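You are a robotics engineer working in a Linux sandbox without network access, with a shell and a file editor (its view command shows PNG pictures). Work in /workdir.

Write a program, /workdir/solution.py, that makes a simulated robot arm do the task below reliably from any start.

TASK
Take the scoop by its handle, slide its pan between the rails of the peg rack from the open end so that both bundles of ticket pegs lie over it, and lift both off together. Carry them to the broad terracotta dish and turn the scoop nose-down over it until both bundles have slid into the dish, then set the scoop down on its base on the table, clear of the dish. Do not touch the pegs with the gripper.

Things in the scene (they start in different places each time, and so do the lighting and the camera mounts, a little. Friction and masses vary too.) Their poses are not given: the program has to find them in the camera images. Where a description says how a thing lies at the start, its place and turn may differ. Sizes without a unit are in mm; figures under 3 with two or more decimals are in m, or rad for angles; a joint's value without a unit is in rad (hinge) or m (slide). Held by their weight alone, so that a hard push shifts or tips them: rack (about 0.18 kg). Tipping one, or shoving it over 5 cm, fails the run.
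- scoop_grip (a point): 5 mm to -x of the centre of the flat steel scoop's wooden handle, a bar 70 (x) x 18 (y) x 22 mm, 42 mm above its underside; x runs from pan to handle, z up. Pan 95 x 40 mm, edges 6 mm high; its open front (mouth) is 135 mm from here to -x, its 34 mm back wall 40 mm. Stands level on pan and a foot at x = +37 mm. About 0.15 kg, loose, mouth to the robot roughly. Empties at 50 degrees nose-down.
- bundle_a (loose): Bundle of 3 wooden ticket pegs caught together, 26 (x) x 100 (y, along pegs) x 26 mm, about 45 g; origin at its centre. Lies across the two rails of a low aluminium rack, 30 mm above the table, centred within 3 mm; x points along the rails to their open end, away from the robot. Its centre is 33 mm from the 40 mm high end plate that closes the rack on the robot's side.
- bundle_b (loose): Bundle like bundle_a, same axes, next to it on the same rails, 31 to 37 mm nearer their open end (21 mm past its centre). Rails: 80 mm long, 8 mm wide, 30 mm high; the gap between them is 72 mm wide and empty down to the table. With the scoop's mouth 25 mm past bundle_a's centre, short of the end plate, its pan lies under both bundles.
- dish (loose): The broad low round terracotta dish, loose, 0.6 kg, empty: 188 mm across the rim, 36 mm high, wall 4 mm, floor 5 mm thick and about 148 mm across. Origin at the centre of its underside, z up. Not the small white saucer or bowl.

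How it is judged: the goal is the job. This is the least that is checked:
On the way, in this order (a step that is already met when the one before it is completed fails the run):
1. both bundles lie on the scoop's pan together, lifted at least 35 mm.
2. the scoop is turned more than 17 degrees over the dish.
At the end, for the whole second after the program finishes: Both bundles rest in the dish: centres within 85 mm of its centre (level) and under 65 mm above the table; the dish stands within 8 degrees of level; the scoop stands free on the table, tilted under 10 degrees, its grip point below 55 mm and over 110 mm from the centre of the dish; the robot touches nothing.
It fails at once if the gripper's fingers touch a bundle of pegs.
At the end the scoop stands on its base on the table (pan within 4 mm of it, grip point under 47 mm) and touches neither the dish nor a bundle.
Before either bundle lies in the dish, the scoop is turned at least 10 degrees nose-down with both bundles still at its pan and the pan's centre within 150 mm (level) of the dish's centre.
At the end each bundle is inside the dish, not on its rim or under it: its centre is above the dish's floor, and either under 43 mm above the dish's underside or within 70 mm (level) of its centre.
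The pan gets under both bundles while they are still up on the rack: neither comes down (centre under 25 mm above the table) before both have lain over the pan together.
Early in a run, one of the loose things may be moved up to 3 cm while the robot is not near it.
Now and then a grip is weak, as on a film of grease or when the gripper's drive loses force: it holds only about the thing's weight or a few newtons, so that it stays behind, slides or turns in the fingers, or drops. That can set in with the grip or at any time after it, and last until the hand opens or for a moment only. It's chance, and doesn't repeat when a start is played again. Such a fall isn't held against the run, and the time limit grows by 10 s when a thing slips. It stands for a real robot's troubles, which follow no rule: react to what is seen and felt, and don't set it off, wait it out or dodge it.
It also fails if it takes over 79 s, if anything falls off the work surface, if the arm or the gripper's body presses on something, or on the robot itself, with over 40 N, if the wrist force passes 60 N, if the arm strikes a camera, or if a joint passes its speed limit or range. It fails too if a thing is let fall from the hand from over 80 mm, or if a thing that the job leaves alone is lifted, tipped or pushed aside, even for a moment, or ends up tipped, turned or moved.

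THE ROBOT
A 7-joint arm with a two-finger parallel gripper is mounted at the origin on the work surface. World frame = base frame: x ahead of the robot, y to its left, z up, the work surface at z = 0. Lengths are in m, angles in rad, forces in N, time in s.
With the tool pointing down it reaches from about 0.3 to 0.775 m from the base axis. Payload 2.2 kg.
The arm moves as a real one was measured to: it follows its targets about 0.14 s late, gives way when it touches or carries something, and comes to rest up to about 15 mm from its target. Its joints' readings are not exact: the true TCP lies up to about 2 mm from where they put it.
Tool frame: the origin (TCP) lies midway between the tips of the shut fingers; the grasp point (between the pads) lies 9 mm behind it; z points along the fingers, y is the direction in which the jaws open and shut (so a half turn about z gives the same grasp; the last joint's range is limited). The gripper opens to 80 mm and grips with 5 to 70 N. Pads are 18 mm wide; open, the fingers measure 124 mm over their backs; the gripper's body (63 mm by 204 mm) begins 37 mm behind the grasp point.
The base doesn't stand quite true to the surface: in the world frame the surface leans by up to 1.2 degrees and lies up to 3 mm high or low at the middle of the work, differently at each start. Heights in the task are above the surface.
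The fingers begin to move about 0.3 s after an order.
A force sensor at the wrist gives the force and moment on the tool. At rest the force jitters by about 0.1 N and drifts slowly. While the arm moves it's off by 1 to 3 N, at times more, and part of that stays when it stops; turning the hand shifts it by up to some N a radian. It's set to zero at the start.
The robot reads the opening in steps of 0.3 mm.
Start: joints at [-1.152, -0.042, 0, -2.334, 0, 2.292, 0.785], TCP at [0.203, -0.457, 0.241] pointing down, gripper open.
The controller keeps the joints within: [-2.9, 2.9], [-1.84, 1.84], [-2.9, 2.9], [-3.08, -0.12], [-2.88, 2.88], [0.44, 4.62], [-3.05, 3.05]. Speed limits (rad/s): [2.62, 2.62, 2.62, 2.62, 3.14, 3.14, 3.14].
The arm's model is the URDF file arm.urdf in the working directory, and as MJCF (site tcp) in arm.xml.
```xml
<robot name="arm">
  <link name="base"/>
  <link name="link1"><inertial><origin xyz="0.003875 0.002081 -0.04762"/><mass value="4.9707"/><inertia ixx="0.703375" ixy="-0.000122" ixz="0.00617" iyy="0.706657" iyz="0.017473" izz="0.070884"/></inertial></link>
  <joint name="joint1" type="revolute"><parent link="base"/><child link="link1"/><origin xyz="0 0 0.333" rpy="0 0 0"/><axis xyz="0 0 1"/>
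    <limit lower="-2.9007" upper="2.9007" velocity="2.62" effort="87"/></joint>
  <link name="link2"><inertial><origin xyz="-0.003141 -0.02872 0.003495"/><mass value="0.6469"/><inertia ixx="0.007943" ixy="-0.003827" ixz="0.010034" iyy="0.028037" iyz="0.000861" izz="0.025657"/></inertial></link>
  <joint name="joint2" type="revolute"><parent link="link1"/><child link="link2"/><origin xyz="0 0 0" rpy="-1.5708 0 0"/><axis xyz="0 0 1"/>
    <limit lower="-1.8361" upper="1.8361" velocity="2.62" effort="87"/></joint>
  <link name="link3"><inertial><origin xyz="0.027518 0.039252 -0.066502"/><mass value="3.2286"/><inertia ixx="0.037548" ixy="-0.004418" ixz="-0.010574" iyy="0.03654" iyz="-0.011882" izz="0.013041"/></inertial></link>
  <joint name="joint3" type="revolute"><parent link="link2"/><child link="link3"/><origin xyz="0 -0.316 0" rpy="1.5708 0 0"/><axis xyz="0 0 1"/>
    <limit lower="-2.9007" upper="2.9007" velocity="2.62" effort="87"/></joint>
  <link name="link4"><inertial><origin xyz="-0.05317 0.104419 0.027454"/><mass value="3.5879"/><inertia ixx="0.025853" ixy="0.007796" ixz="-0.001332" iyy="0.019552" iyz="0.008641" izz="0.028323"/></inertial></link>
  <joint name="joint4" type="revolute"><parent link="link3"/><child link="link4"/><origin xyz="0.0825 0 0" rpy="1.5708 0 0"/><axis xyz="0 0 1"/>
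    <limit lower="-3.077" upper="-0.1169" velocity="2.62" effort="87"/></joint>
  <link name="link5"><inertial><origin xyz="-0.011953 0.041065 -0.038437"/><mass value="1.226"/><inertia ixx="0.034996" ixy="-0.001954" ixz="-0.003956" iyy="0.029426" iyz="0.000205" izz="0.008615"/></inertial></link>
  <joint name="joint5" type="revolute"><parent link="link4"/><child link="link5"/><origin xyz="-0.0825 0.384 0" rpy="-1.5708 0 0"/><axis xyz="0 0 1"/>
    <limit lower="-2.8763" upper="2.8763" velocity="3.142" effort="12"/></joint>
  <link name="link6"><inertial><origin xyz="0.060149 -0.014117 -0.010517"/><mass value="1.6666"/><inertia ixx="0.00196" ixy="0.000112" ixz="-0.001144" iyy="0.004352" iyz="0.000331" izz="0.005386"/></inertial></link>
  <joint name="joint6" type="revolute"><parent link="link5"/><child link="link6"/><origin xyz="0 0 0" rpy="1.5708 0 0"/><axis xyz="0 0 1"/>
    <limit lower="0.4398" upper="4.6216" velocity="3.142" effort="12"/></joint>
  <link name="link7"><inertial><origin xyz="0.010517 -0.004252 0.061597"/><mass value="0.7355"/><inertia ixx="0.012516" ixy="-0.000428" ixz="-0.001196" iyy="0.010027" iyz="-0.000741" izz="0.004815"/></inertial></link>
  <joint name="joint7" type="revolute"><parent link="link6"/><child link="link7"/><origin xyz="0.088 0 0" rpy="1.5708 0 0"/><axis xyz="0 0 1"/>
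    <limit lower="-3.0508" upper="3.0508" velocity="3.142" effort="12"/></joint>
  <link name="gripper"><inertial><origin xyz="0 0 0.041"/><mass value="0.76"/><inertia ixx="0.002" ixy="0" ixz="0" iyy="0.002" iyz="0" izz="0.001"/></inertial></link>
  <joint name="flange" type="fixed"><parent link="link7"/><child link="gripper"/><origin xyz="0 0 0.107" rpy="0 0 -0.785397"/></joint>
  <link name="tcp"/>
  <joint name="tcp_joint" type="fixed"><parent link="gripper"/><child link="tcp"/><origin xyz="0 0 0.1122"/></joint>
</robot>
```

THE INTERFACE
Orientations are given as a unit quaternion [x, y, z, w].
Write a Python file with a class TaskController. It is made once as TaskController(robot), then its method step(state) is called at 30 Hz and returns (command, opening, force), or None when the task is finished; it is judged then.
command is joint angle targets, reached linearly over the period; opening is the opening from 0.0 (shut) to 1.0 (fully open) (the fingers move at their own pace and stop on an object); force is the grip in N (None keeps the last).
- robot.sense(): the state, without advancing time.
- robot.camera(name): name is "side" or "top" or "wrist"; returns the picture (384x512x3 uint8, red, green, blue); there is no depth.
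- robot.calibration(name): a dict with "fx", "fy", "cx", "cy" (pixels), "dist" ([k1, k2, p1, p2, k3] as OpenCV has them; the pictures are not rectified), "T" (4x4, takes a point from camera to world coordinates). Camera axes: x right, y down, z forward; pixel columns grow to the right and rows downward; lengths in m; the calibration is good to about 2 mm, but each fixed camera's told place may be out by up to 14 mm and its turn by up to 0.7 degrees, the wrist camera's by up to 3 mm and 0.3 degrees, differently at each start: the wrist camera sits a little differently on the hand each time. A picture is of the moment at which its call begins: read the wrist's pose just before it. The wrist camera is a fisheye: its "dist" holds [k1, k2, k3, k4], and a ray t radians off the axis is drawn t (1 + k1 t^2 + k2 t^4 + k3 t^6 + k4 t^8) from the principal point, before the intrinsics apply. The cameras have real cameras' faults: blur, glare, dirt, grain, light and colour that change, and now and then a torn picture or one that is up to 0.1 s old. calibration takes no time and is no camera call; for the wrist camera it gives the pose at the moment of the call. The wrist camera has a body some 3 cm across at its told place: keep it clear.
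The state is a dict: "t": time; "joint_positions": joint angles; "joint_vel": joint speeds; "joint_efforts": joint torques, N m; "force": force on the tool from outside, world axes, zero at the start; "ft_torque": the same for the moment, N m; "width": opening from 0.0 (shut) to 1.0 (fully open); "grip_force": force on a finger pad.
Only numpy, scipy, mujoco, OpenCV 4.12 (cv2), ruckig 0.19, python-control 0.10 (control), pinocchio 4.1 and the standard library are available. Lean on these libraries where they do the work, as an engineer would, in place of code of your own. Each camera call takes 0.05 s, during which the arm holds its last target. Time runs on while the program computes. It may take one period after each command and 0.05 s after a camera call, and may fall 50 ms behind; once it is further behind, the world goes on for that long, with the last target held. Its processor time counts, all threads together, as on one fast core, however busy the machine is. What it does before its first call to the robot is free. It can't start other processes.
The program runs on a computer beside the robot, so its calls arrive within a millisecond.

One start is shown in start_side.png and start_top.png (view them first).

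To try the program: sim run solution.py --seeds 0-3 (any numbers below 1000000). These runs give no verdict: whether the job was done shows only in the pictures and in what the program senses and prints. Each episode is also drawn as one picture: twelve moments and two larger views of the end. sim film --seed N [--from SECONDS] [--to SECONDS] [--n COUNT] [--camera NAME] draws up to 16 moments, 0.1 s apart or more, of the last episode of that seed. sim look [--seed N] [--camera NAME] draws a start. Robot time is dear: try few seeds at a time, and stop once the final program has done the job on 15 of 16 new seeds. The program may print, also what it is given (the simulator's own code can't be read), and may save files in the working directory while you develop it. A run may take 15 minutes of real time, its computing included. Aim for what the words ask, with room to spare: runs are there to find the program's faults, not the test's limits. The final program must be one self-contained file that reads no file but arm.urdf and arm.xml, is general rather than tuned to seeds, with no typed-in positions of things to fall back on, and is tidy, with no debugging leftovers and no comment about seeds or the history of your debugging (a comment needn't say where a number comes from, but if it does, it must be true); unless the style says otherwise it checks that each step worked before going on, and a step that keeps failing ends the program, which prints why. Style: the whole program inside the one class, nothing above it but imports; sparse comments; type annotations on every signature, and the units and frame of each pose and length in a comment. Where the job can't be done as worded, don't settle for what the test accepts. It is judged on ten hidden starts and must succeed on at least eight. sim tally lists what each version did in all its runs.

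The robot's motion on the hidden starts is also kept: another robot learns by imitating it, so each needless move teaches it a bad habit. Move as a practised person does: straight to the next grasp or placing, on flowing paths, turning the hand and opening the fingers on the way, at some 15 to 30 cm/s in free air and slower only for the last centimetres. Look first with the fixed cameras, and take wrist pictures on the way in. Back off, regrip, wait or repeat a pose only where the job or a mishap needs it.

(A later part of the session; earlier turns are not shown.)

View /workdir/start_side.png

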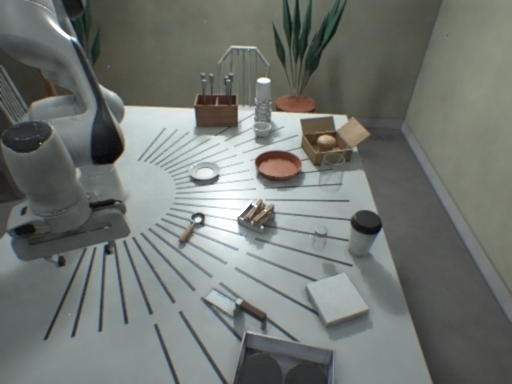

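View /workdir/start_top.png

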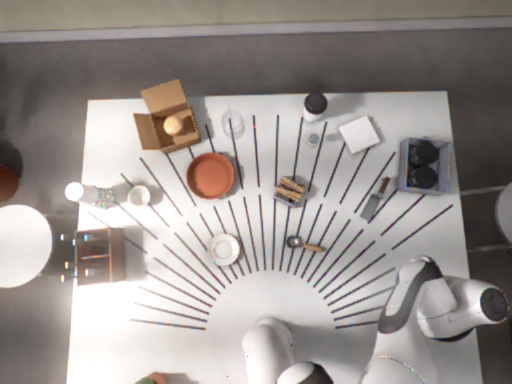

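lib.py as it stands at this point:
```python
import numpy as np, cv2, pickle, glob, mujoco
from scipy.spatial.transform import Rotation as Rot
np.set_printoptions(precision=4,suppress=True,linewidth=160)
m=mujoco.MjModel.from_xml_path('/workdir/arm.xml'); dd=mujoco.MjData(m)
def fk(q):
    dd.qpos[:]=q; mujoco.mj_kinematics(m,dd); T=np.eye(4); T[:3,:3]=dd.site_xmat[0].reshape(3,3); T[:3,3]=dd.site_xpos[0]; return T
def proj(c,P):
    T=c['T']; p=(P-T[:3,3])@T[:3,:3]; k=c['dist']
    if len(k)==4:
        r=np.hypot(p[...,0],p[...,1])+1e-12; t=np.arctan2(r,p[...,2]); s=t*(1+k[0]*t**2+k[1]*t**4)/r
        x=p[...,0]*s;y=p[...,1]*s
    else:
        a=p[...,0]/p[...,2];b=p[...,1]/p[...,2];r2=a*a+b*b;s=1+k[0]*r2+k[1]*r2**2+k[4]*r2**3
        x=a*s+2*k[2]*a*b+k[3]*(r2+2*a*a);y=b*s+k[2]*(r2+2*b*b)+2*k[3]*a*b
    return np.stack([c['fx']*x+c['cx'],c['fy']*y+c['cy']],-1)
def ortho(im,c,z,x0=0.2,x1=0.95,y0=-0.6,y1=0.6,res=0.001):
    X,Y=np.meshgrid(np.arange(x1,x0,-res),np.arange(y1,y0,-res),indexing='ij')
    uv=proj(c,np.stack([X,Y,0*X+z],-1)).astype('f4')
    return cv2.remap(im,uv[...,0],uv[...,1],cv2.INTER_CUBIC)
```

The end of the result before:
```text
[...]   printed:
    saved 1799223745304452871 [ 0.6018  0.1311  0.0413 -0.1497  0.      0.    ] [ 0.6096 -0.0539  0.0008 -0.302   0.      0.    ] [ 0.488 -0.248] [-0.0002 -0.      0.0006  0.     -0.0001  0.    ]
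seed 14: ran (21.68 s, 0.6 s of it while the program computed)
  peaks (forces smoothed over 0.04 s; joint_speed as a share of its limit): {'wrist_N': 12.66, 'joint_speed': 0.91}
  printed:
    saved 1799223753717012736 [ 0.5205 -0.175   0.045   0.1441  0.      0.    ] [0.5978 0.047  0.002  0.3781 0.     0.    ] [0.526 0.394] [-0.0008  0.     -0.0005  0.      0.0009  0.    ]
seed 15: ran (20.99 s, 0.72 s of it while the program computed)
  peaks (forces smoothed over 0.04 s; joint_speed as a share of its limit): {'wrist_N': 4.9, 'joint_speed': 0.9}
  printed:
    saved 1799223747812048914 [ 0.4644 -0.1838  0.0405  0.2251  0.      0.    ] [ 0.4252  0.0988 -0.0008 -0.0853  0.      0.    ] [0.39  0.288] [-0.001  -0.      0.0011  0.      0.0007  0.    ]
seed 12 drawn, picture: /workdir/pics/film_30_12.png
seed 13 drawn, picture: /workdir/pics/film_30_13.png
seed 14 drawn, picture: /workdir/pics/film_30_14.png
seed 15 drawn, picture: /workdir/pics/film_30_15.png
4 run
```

```bash
cd /workdir; python show.py 2736 2 17.5 1; python -c "
from lib import *
for f in sorted(glob.glob('data/r_*')):
    L=pickle.load(open(f,'rb'))['log']; v=np.array([l[0]['joint_vel'] for l in L]); print(f[-8:],abs(v).max(0).round(1),[round(L[i][0]['t'],1) for i in abs(v).argmax(0)],[round(a[0]['t'],1) for a,b in zip(L,L[1:]) if b[0]['t']-a[0]['t']>0.085])
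"
```

View /tmp/a.png

View /tmp/b.png

View /workdir/pics/film_30_14.png

```text
2.47 scoop [ 0.526  -0.176   0.1047] 0.9427 [ 0.5222 -0.1779  0.042   0.1281  0.      0.    ] 0.5439
2.77 scoop [ 0.5262 -0.1779  0.1047] 1.0318 [ 0.5237 -0.1792  0.0398  0.1108  0.      0.    ] 0.5413
3.0 scoop [ 0.527  -0.1786  0.1047] 1.0177 [ 0.5246 -0.1792  0.0373  0.1036  0.      0.    ] 0.5291
3.23 scoop [ 0.5277 -0.1752  0.1047] 0.9757 [ 0.524  -0.1778  0.0385  0.1115  0.      0.    ] 0.5327
3.47 scoop [ 0.524  -0.1752  0.1047] 0.9736 [ 0.5238 -0.1748  0.0392  0.1536  0.      0.    ] 0.545
3.65 scoop [ 0.524  -0.1778  0.1115] 1.0 [ 0.5205 -0.1752  0.045   0.1401  0.      0.    ] 0.569
3.9 scoop [ 0.5238 -0.1752  0.1401] 1.0 [ 0.5204 -0.175   0.0452  0.1441  0.      0.    ] 0.5339
4.15 scoop [ 0.5205 -0.175   0.1441] 1.0 [ 0.5218 -0.1743  0.045   0.1488  0.      0.    ] 0.5358
6.32 rack [0.597  0.044  0.3142] 0.3122 [0.5913 0.0418 0.     0.3408 0.     0.    ] 0.4363
6.57 rack [0.5943 0.0458 0.3142] 0.3189 [ 0.5999  0.0478 -0.0088  0.3845  0.      0.    ] 0.4351
6.82 rack [0.5946 0.0568 0.3142] 0.2949 [0.5978 0.047  0.0017 0.3781 0.     0.    ] 0.3666
7.07 rack [0.5848 0.079  0.4189] 0.2183 [0.5857 0.0804 0.0032 0.3266 0.     0.    ] 0.2527
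7.32 rack [ 0.5808  0.083  -0.5236] 0.1955 [ 0.5954  0.0669  0.002  -0.4875  0.      0.    ] 0.1784
10.73 dish [ 0.53    0.388  -0.6283] 0.8684
10.98 dish [ 0.526   0.392  -0.6283] 0.8872
11.23 dish [ 0.528   0.394  -0.6283] 0.8874
11.48 dish [ 0.524   0.4    -0.6283] 0.8237
11.73 dish [ 0.526   0.394  -0.6283] 0.6904
11.98 dish [ 0.526   0.394  -0.6283] 0.5687
12.23 dish [ 0.526   0.394  -0.6283] 0.5134
8127.pkl [0.7 0.5 0.4 0.6 0.2 2.  1.4] [1.9, 6.3, 8.7, 3.7, 2.6, 15.0, 3.6] [0.0]
7134.pkl [0.6 0.5 0.3 0.7 0.5 1.9 2.3] [17.5, 5.5, 2.8, 15.7, 2.8, 14.9, 2.7] [0.0]
2871.pkl [0.6 0.5 0.3 0.8 0.3 2.  1.9] [1.9, 5.8, 3.8, 7.3, 3.5, 14.1, 3.3] [0.0, 2.8, 3.0, 3.3, 3.5]
8914.pkl [2.  0.6 1.7 0.5 2.2 2.  2.8] [16.8, 3.4, 3.4, 15.4, 3.4, 14.5, 3.2] [0.0, 2.5, 2.7, 3.0, 3.2, 3.4, 3.6]
2626.pkl [0.7 0.6 0.7 0.6 0.5 2.1 2.7] [2.0, 14.7, 8.4, 3.4, 3.4, 14.8, 3.4] [0.0, 3.0, 3.2, 3.4, 3.7]
2736.pkl [1.1 0.6 0.7 1.  0.8 1.9 2.9] [17.5, 5.5, 3.3, 15.7, 3.3, 14.9, 3.1] [0.0, 2.6, 2.9, 3.1, 3.3]
```

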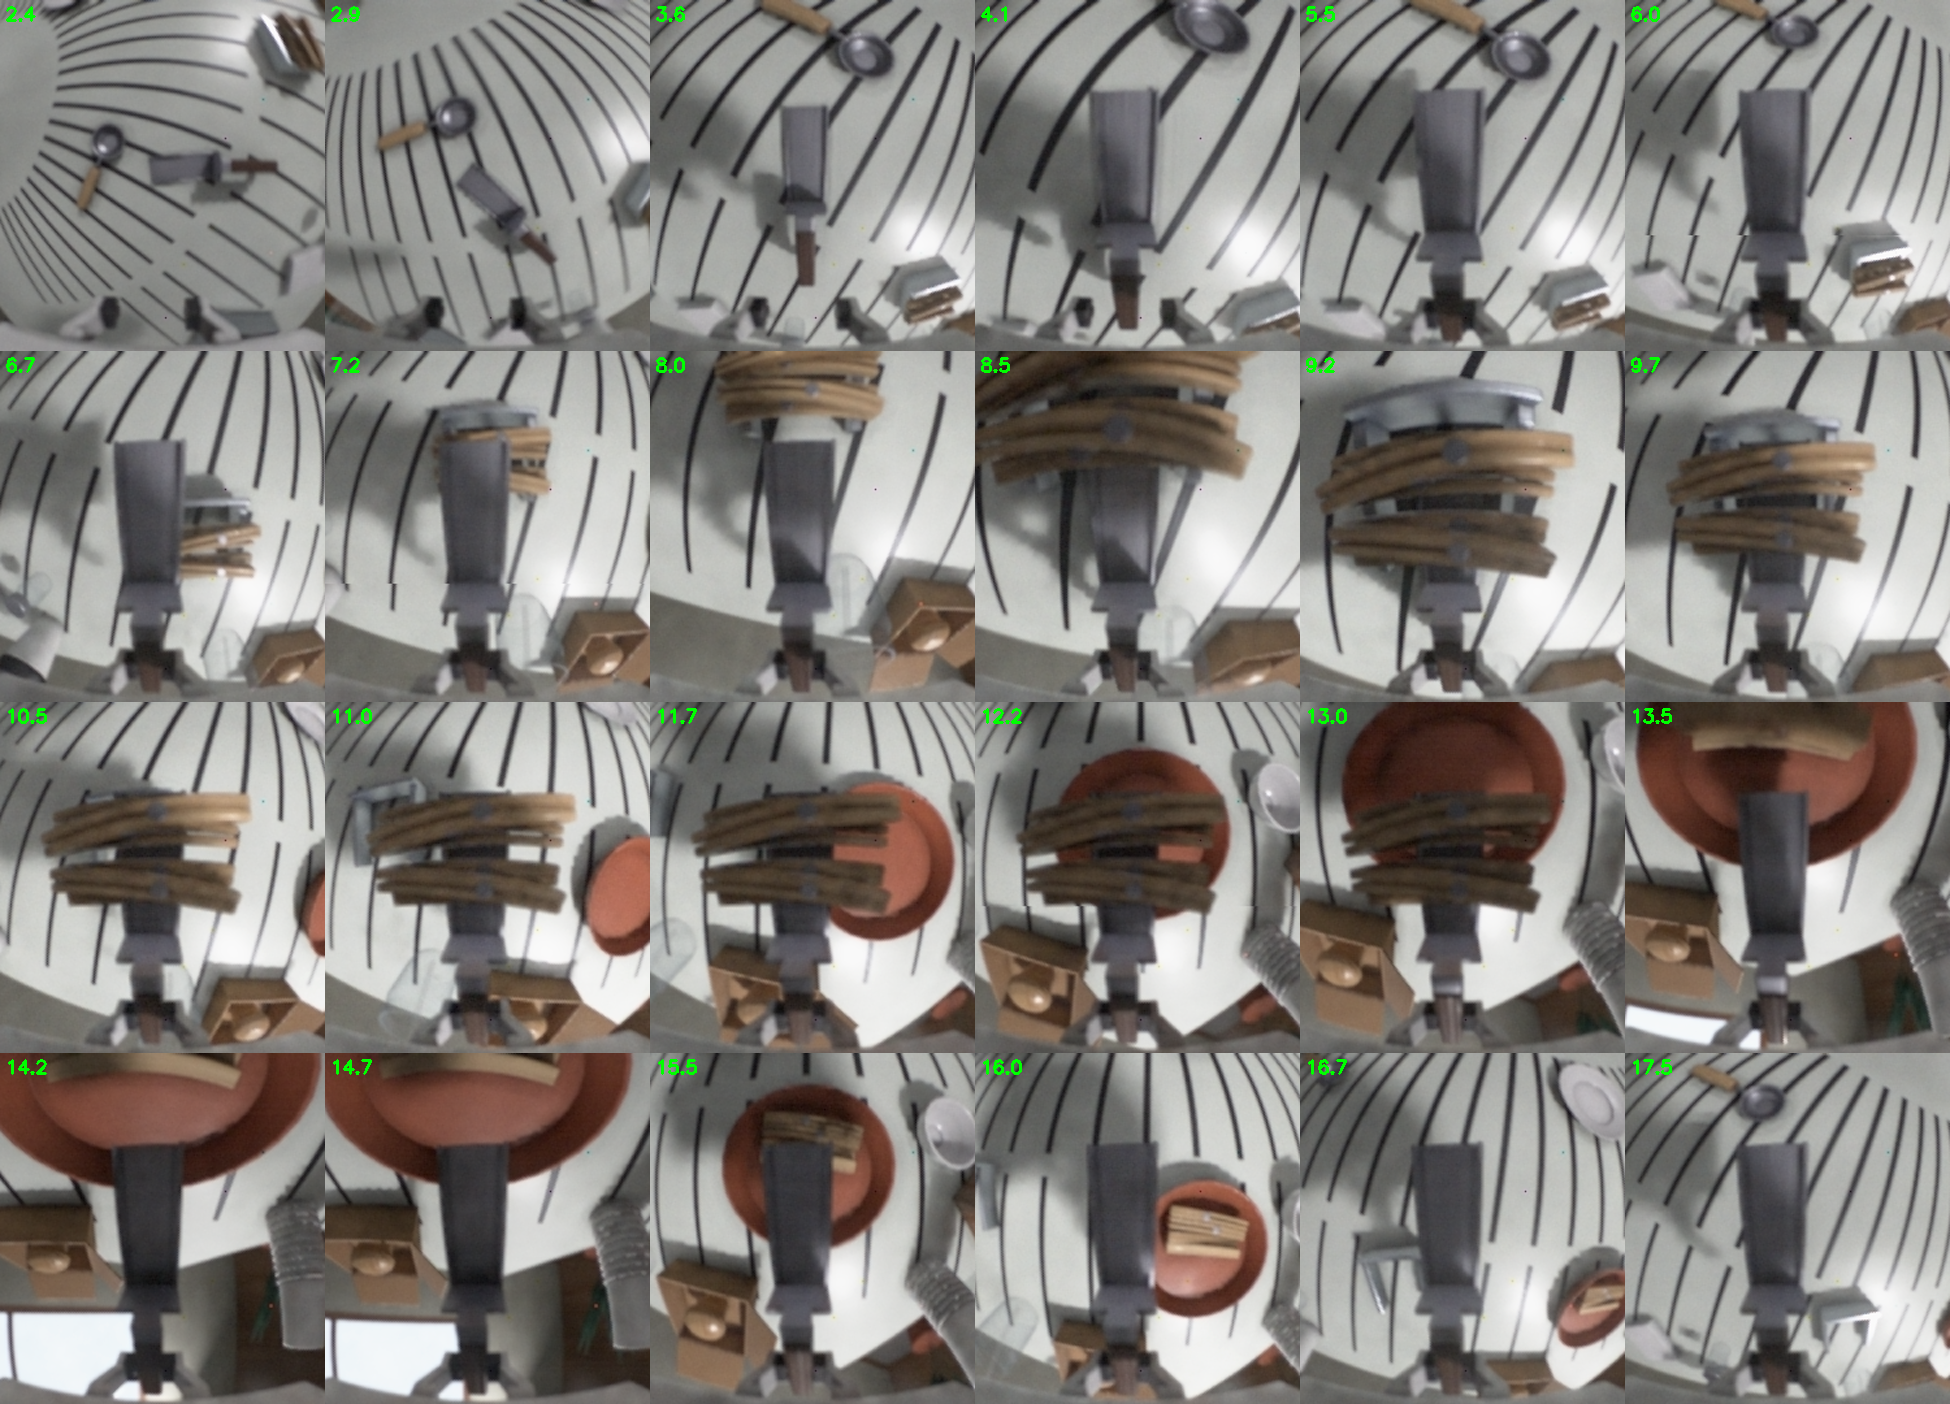

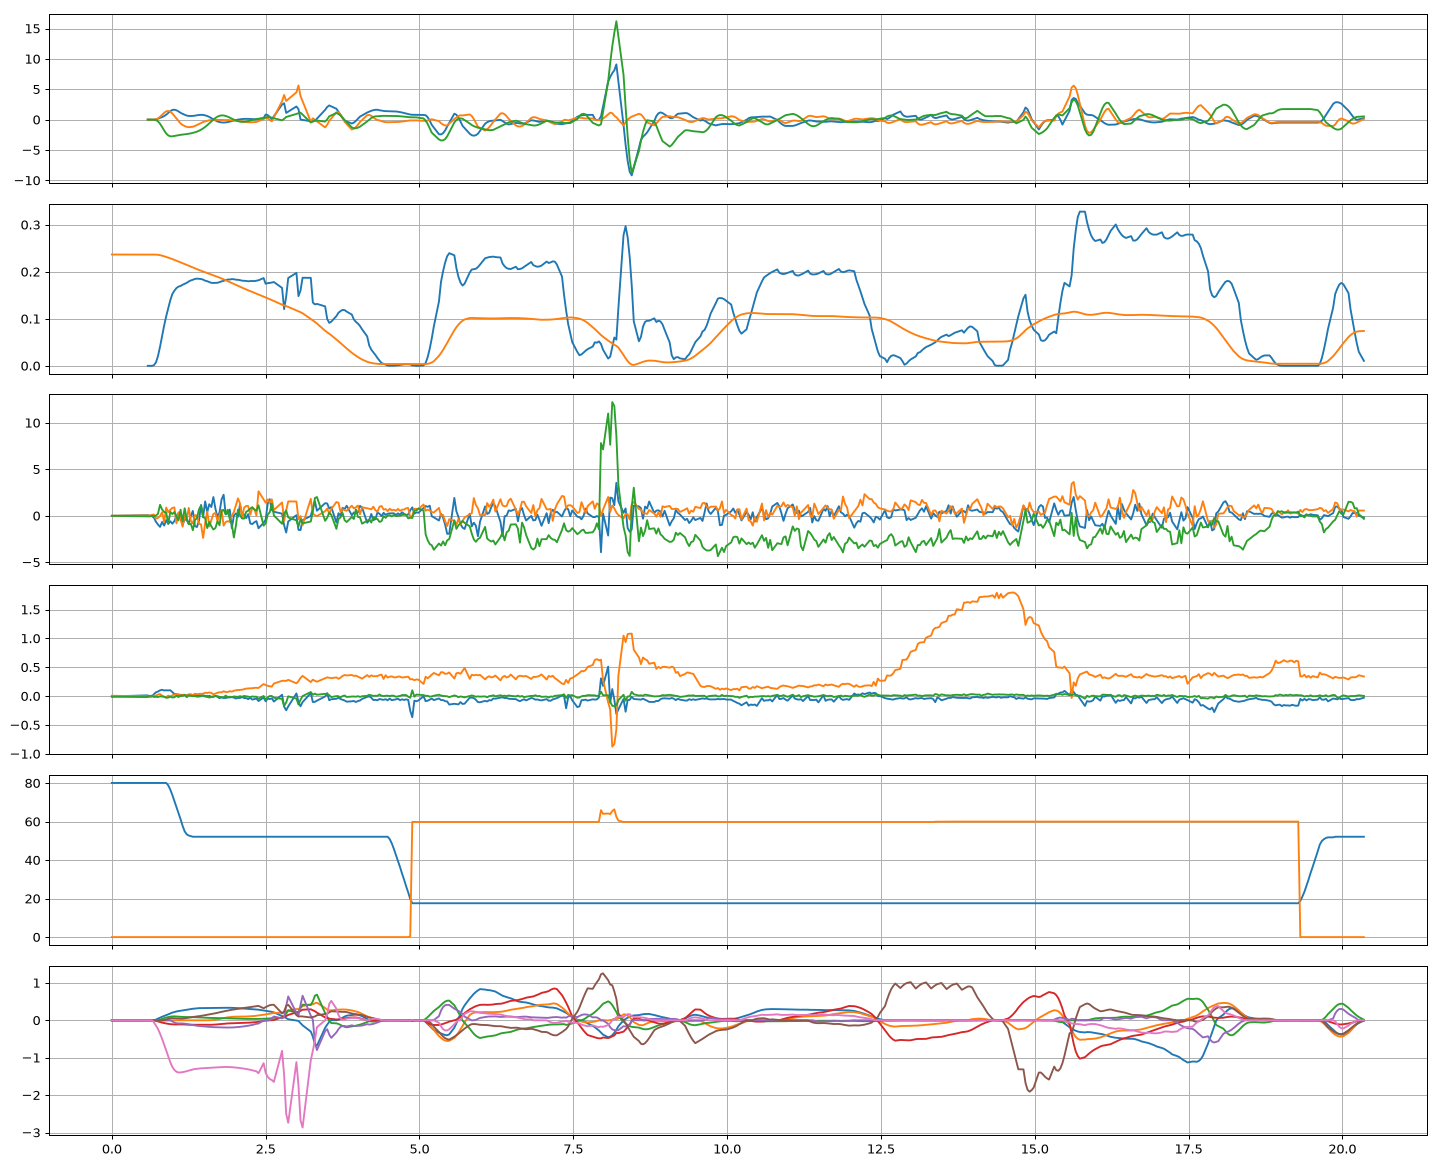

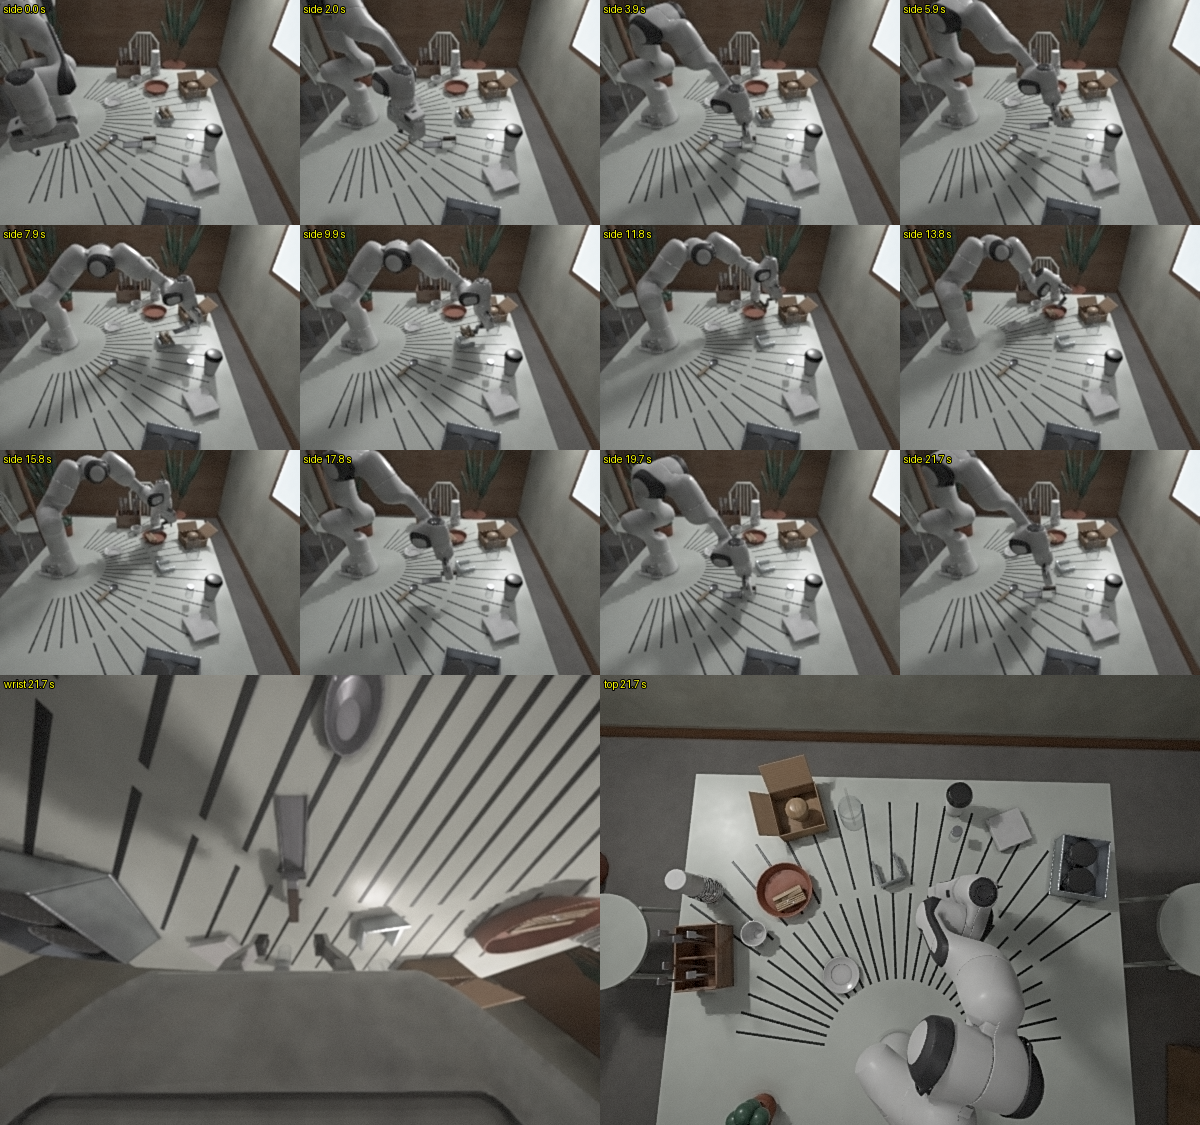

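```bash
cd /workdir; cat > clut.py <<'E'
from lib import *
o=[]
for tag in ('2736','2871','7134'):
  d=pickle.load(open(glob.glob(f'data/r_*{tag}.pkl')[0],'rb')); P=[p for p in d['pics'] if p[3]=='wrist']; row=[]
  for (x,y,r,h) in [(.805,.19,.036,.125),(.735,-.175,.018,.075)]:
    ang=np.linspace(0,6.28,30); W=np.concatenate([np.c_[x+r*np.cos(ang),y+r*np.sin(ang),0*ang+z] for z in (0,h)])
    C=[p for p in P if proj(p[1],W)[:,1].max()<245 and abs(proj(p[1],W)[:,0].mean()-256)>40]
    C.sort(key=lambda p:np.linalg.norm(p[1]['T'][:2,3]-[x,y])); C=C[:12]; C.sort(key=lambda p:p[1]['T'][1,3])
    for p in (C[0],C[-1]):
        uv=proj(p[1],W); c=uv.mean(0)-50; im=cv2.warpAffine(p[0],np.array([[4.5,0,-c[0]*4.5],[0,4.5,-c[1]*4.5]]),(450,450),flags=2)
        for u in (uv-c)*4.5: cv2.circle(im,tuple(u.astype(int)),1,(255,0,0),-1)
        cv2.putText(im,str(p[1]['T'][:3,3].round(2)),(5,20),0,.6,(0,255,0)); row.append(im)
  o.append(np.hstack(row))
cv2.imwrite('/tmp/a.png',np.vstack(o)[...,::-1])
E
python clut.py; sim film --seed 14 --from 7.5 --to 8.6 --n 6 --camera top
```

View /tmp/a.png

```text
picture: /workdir/pics/part_0_14.png
```

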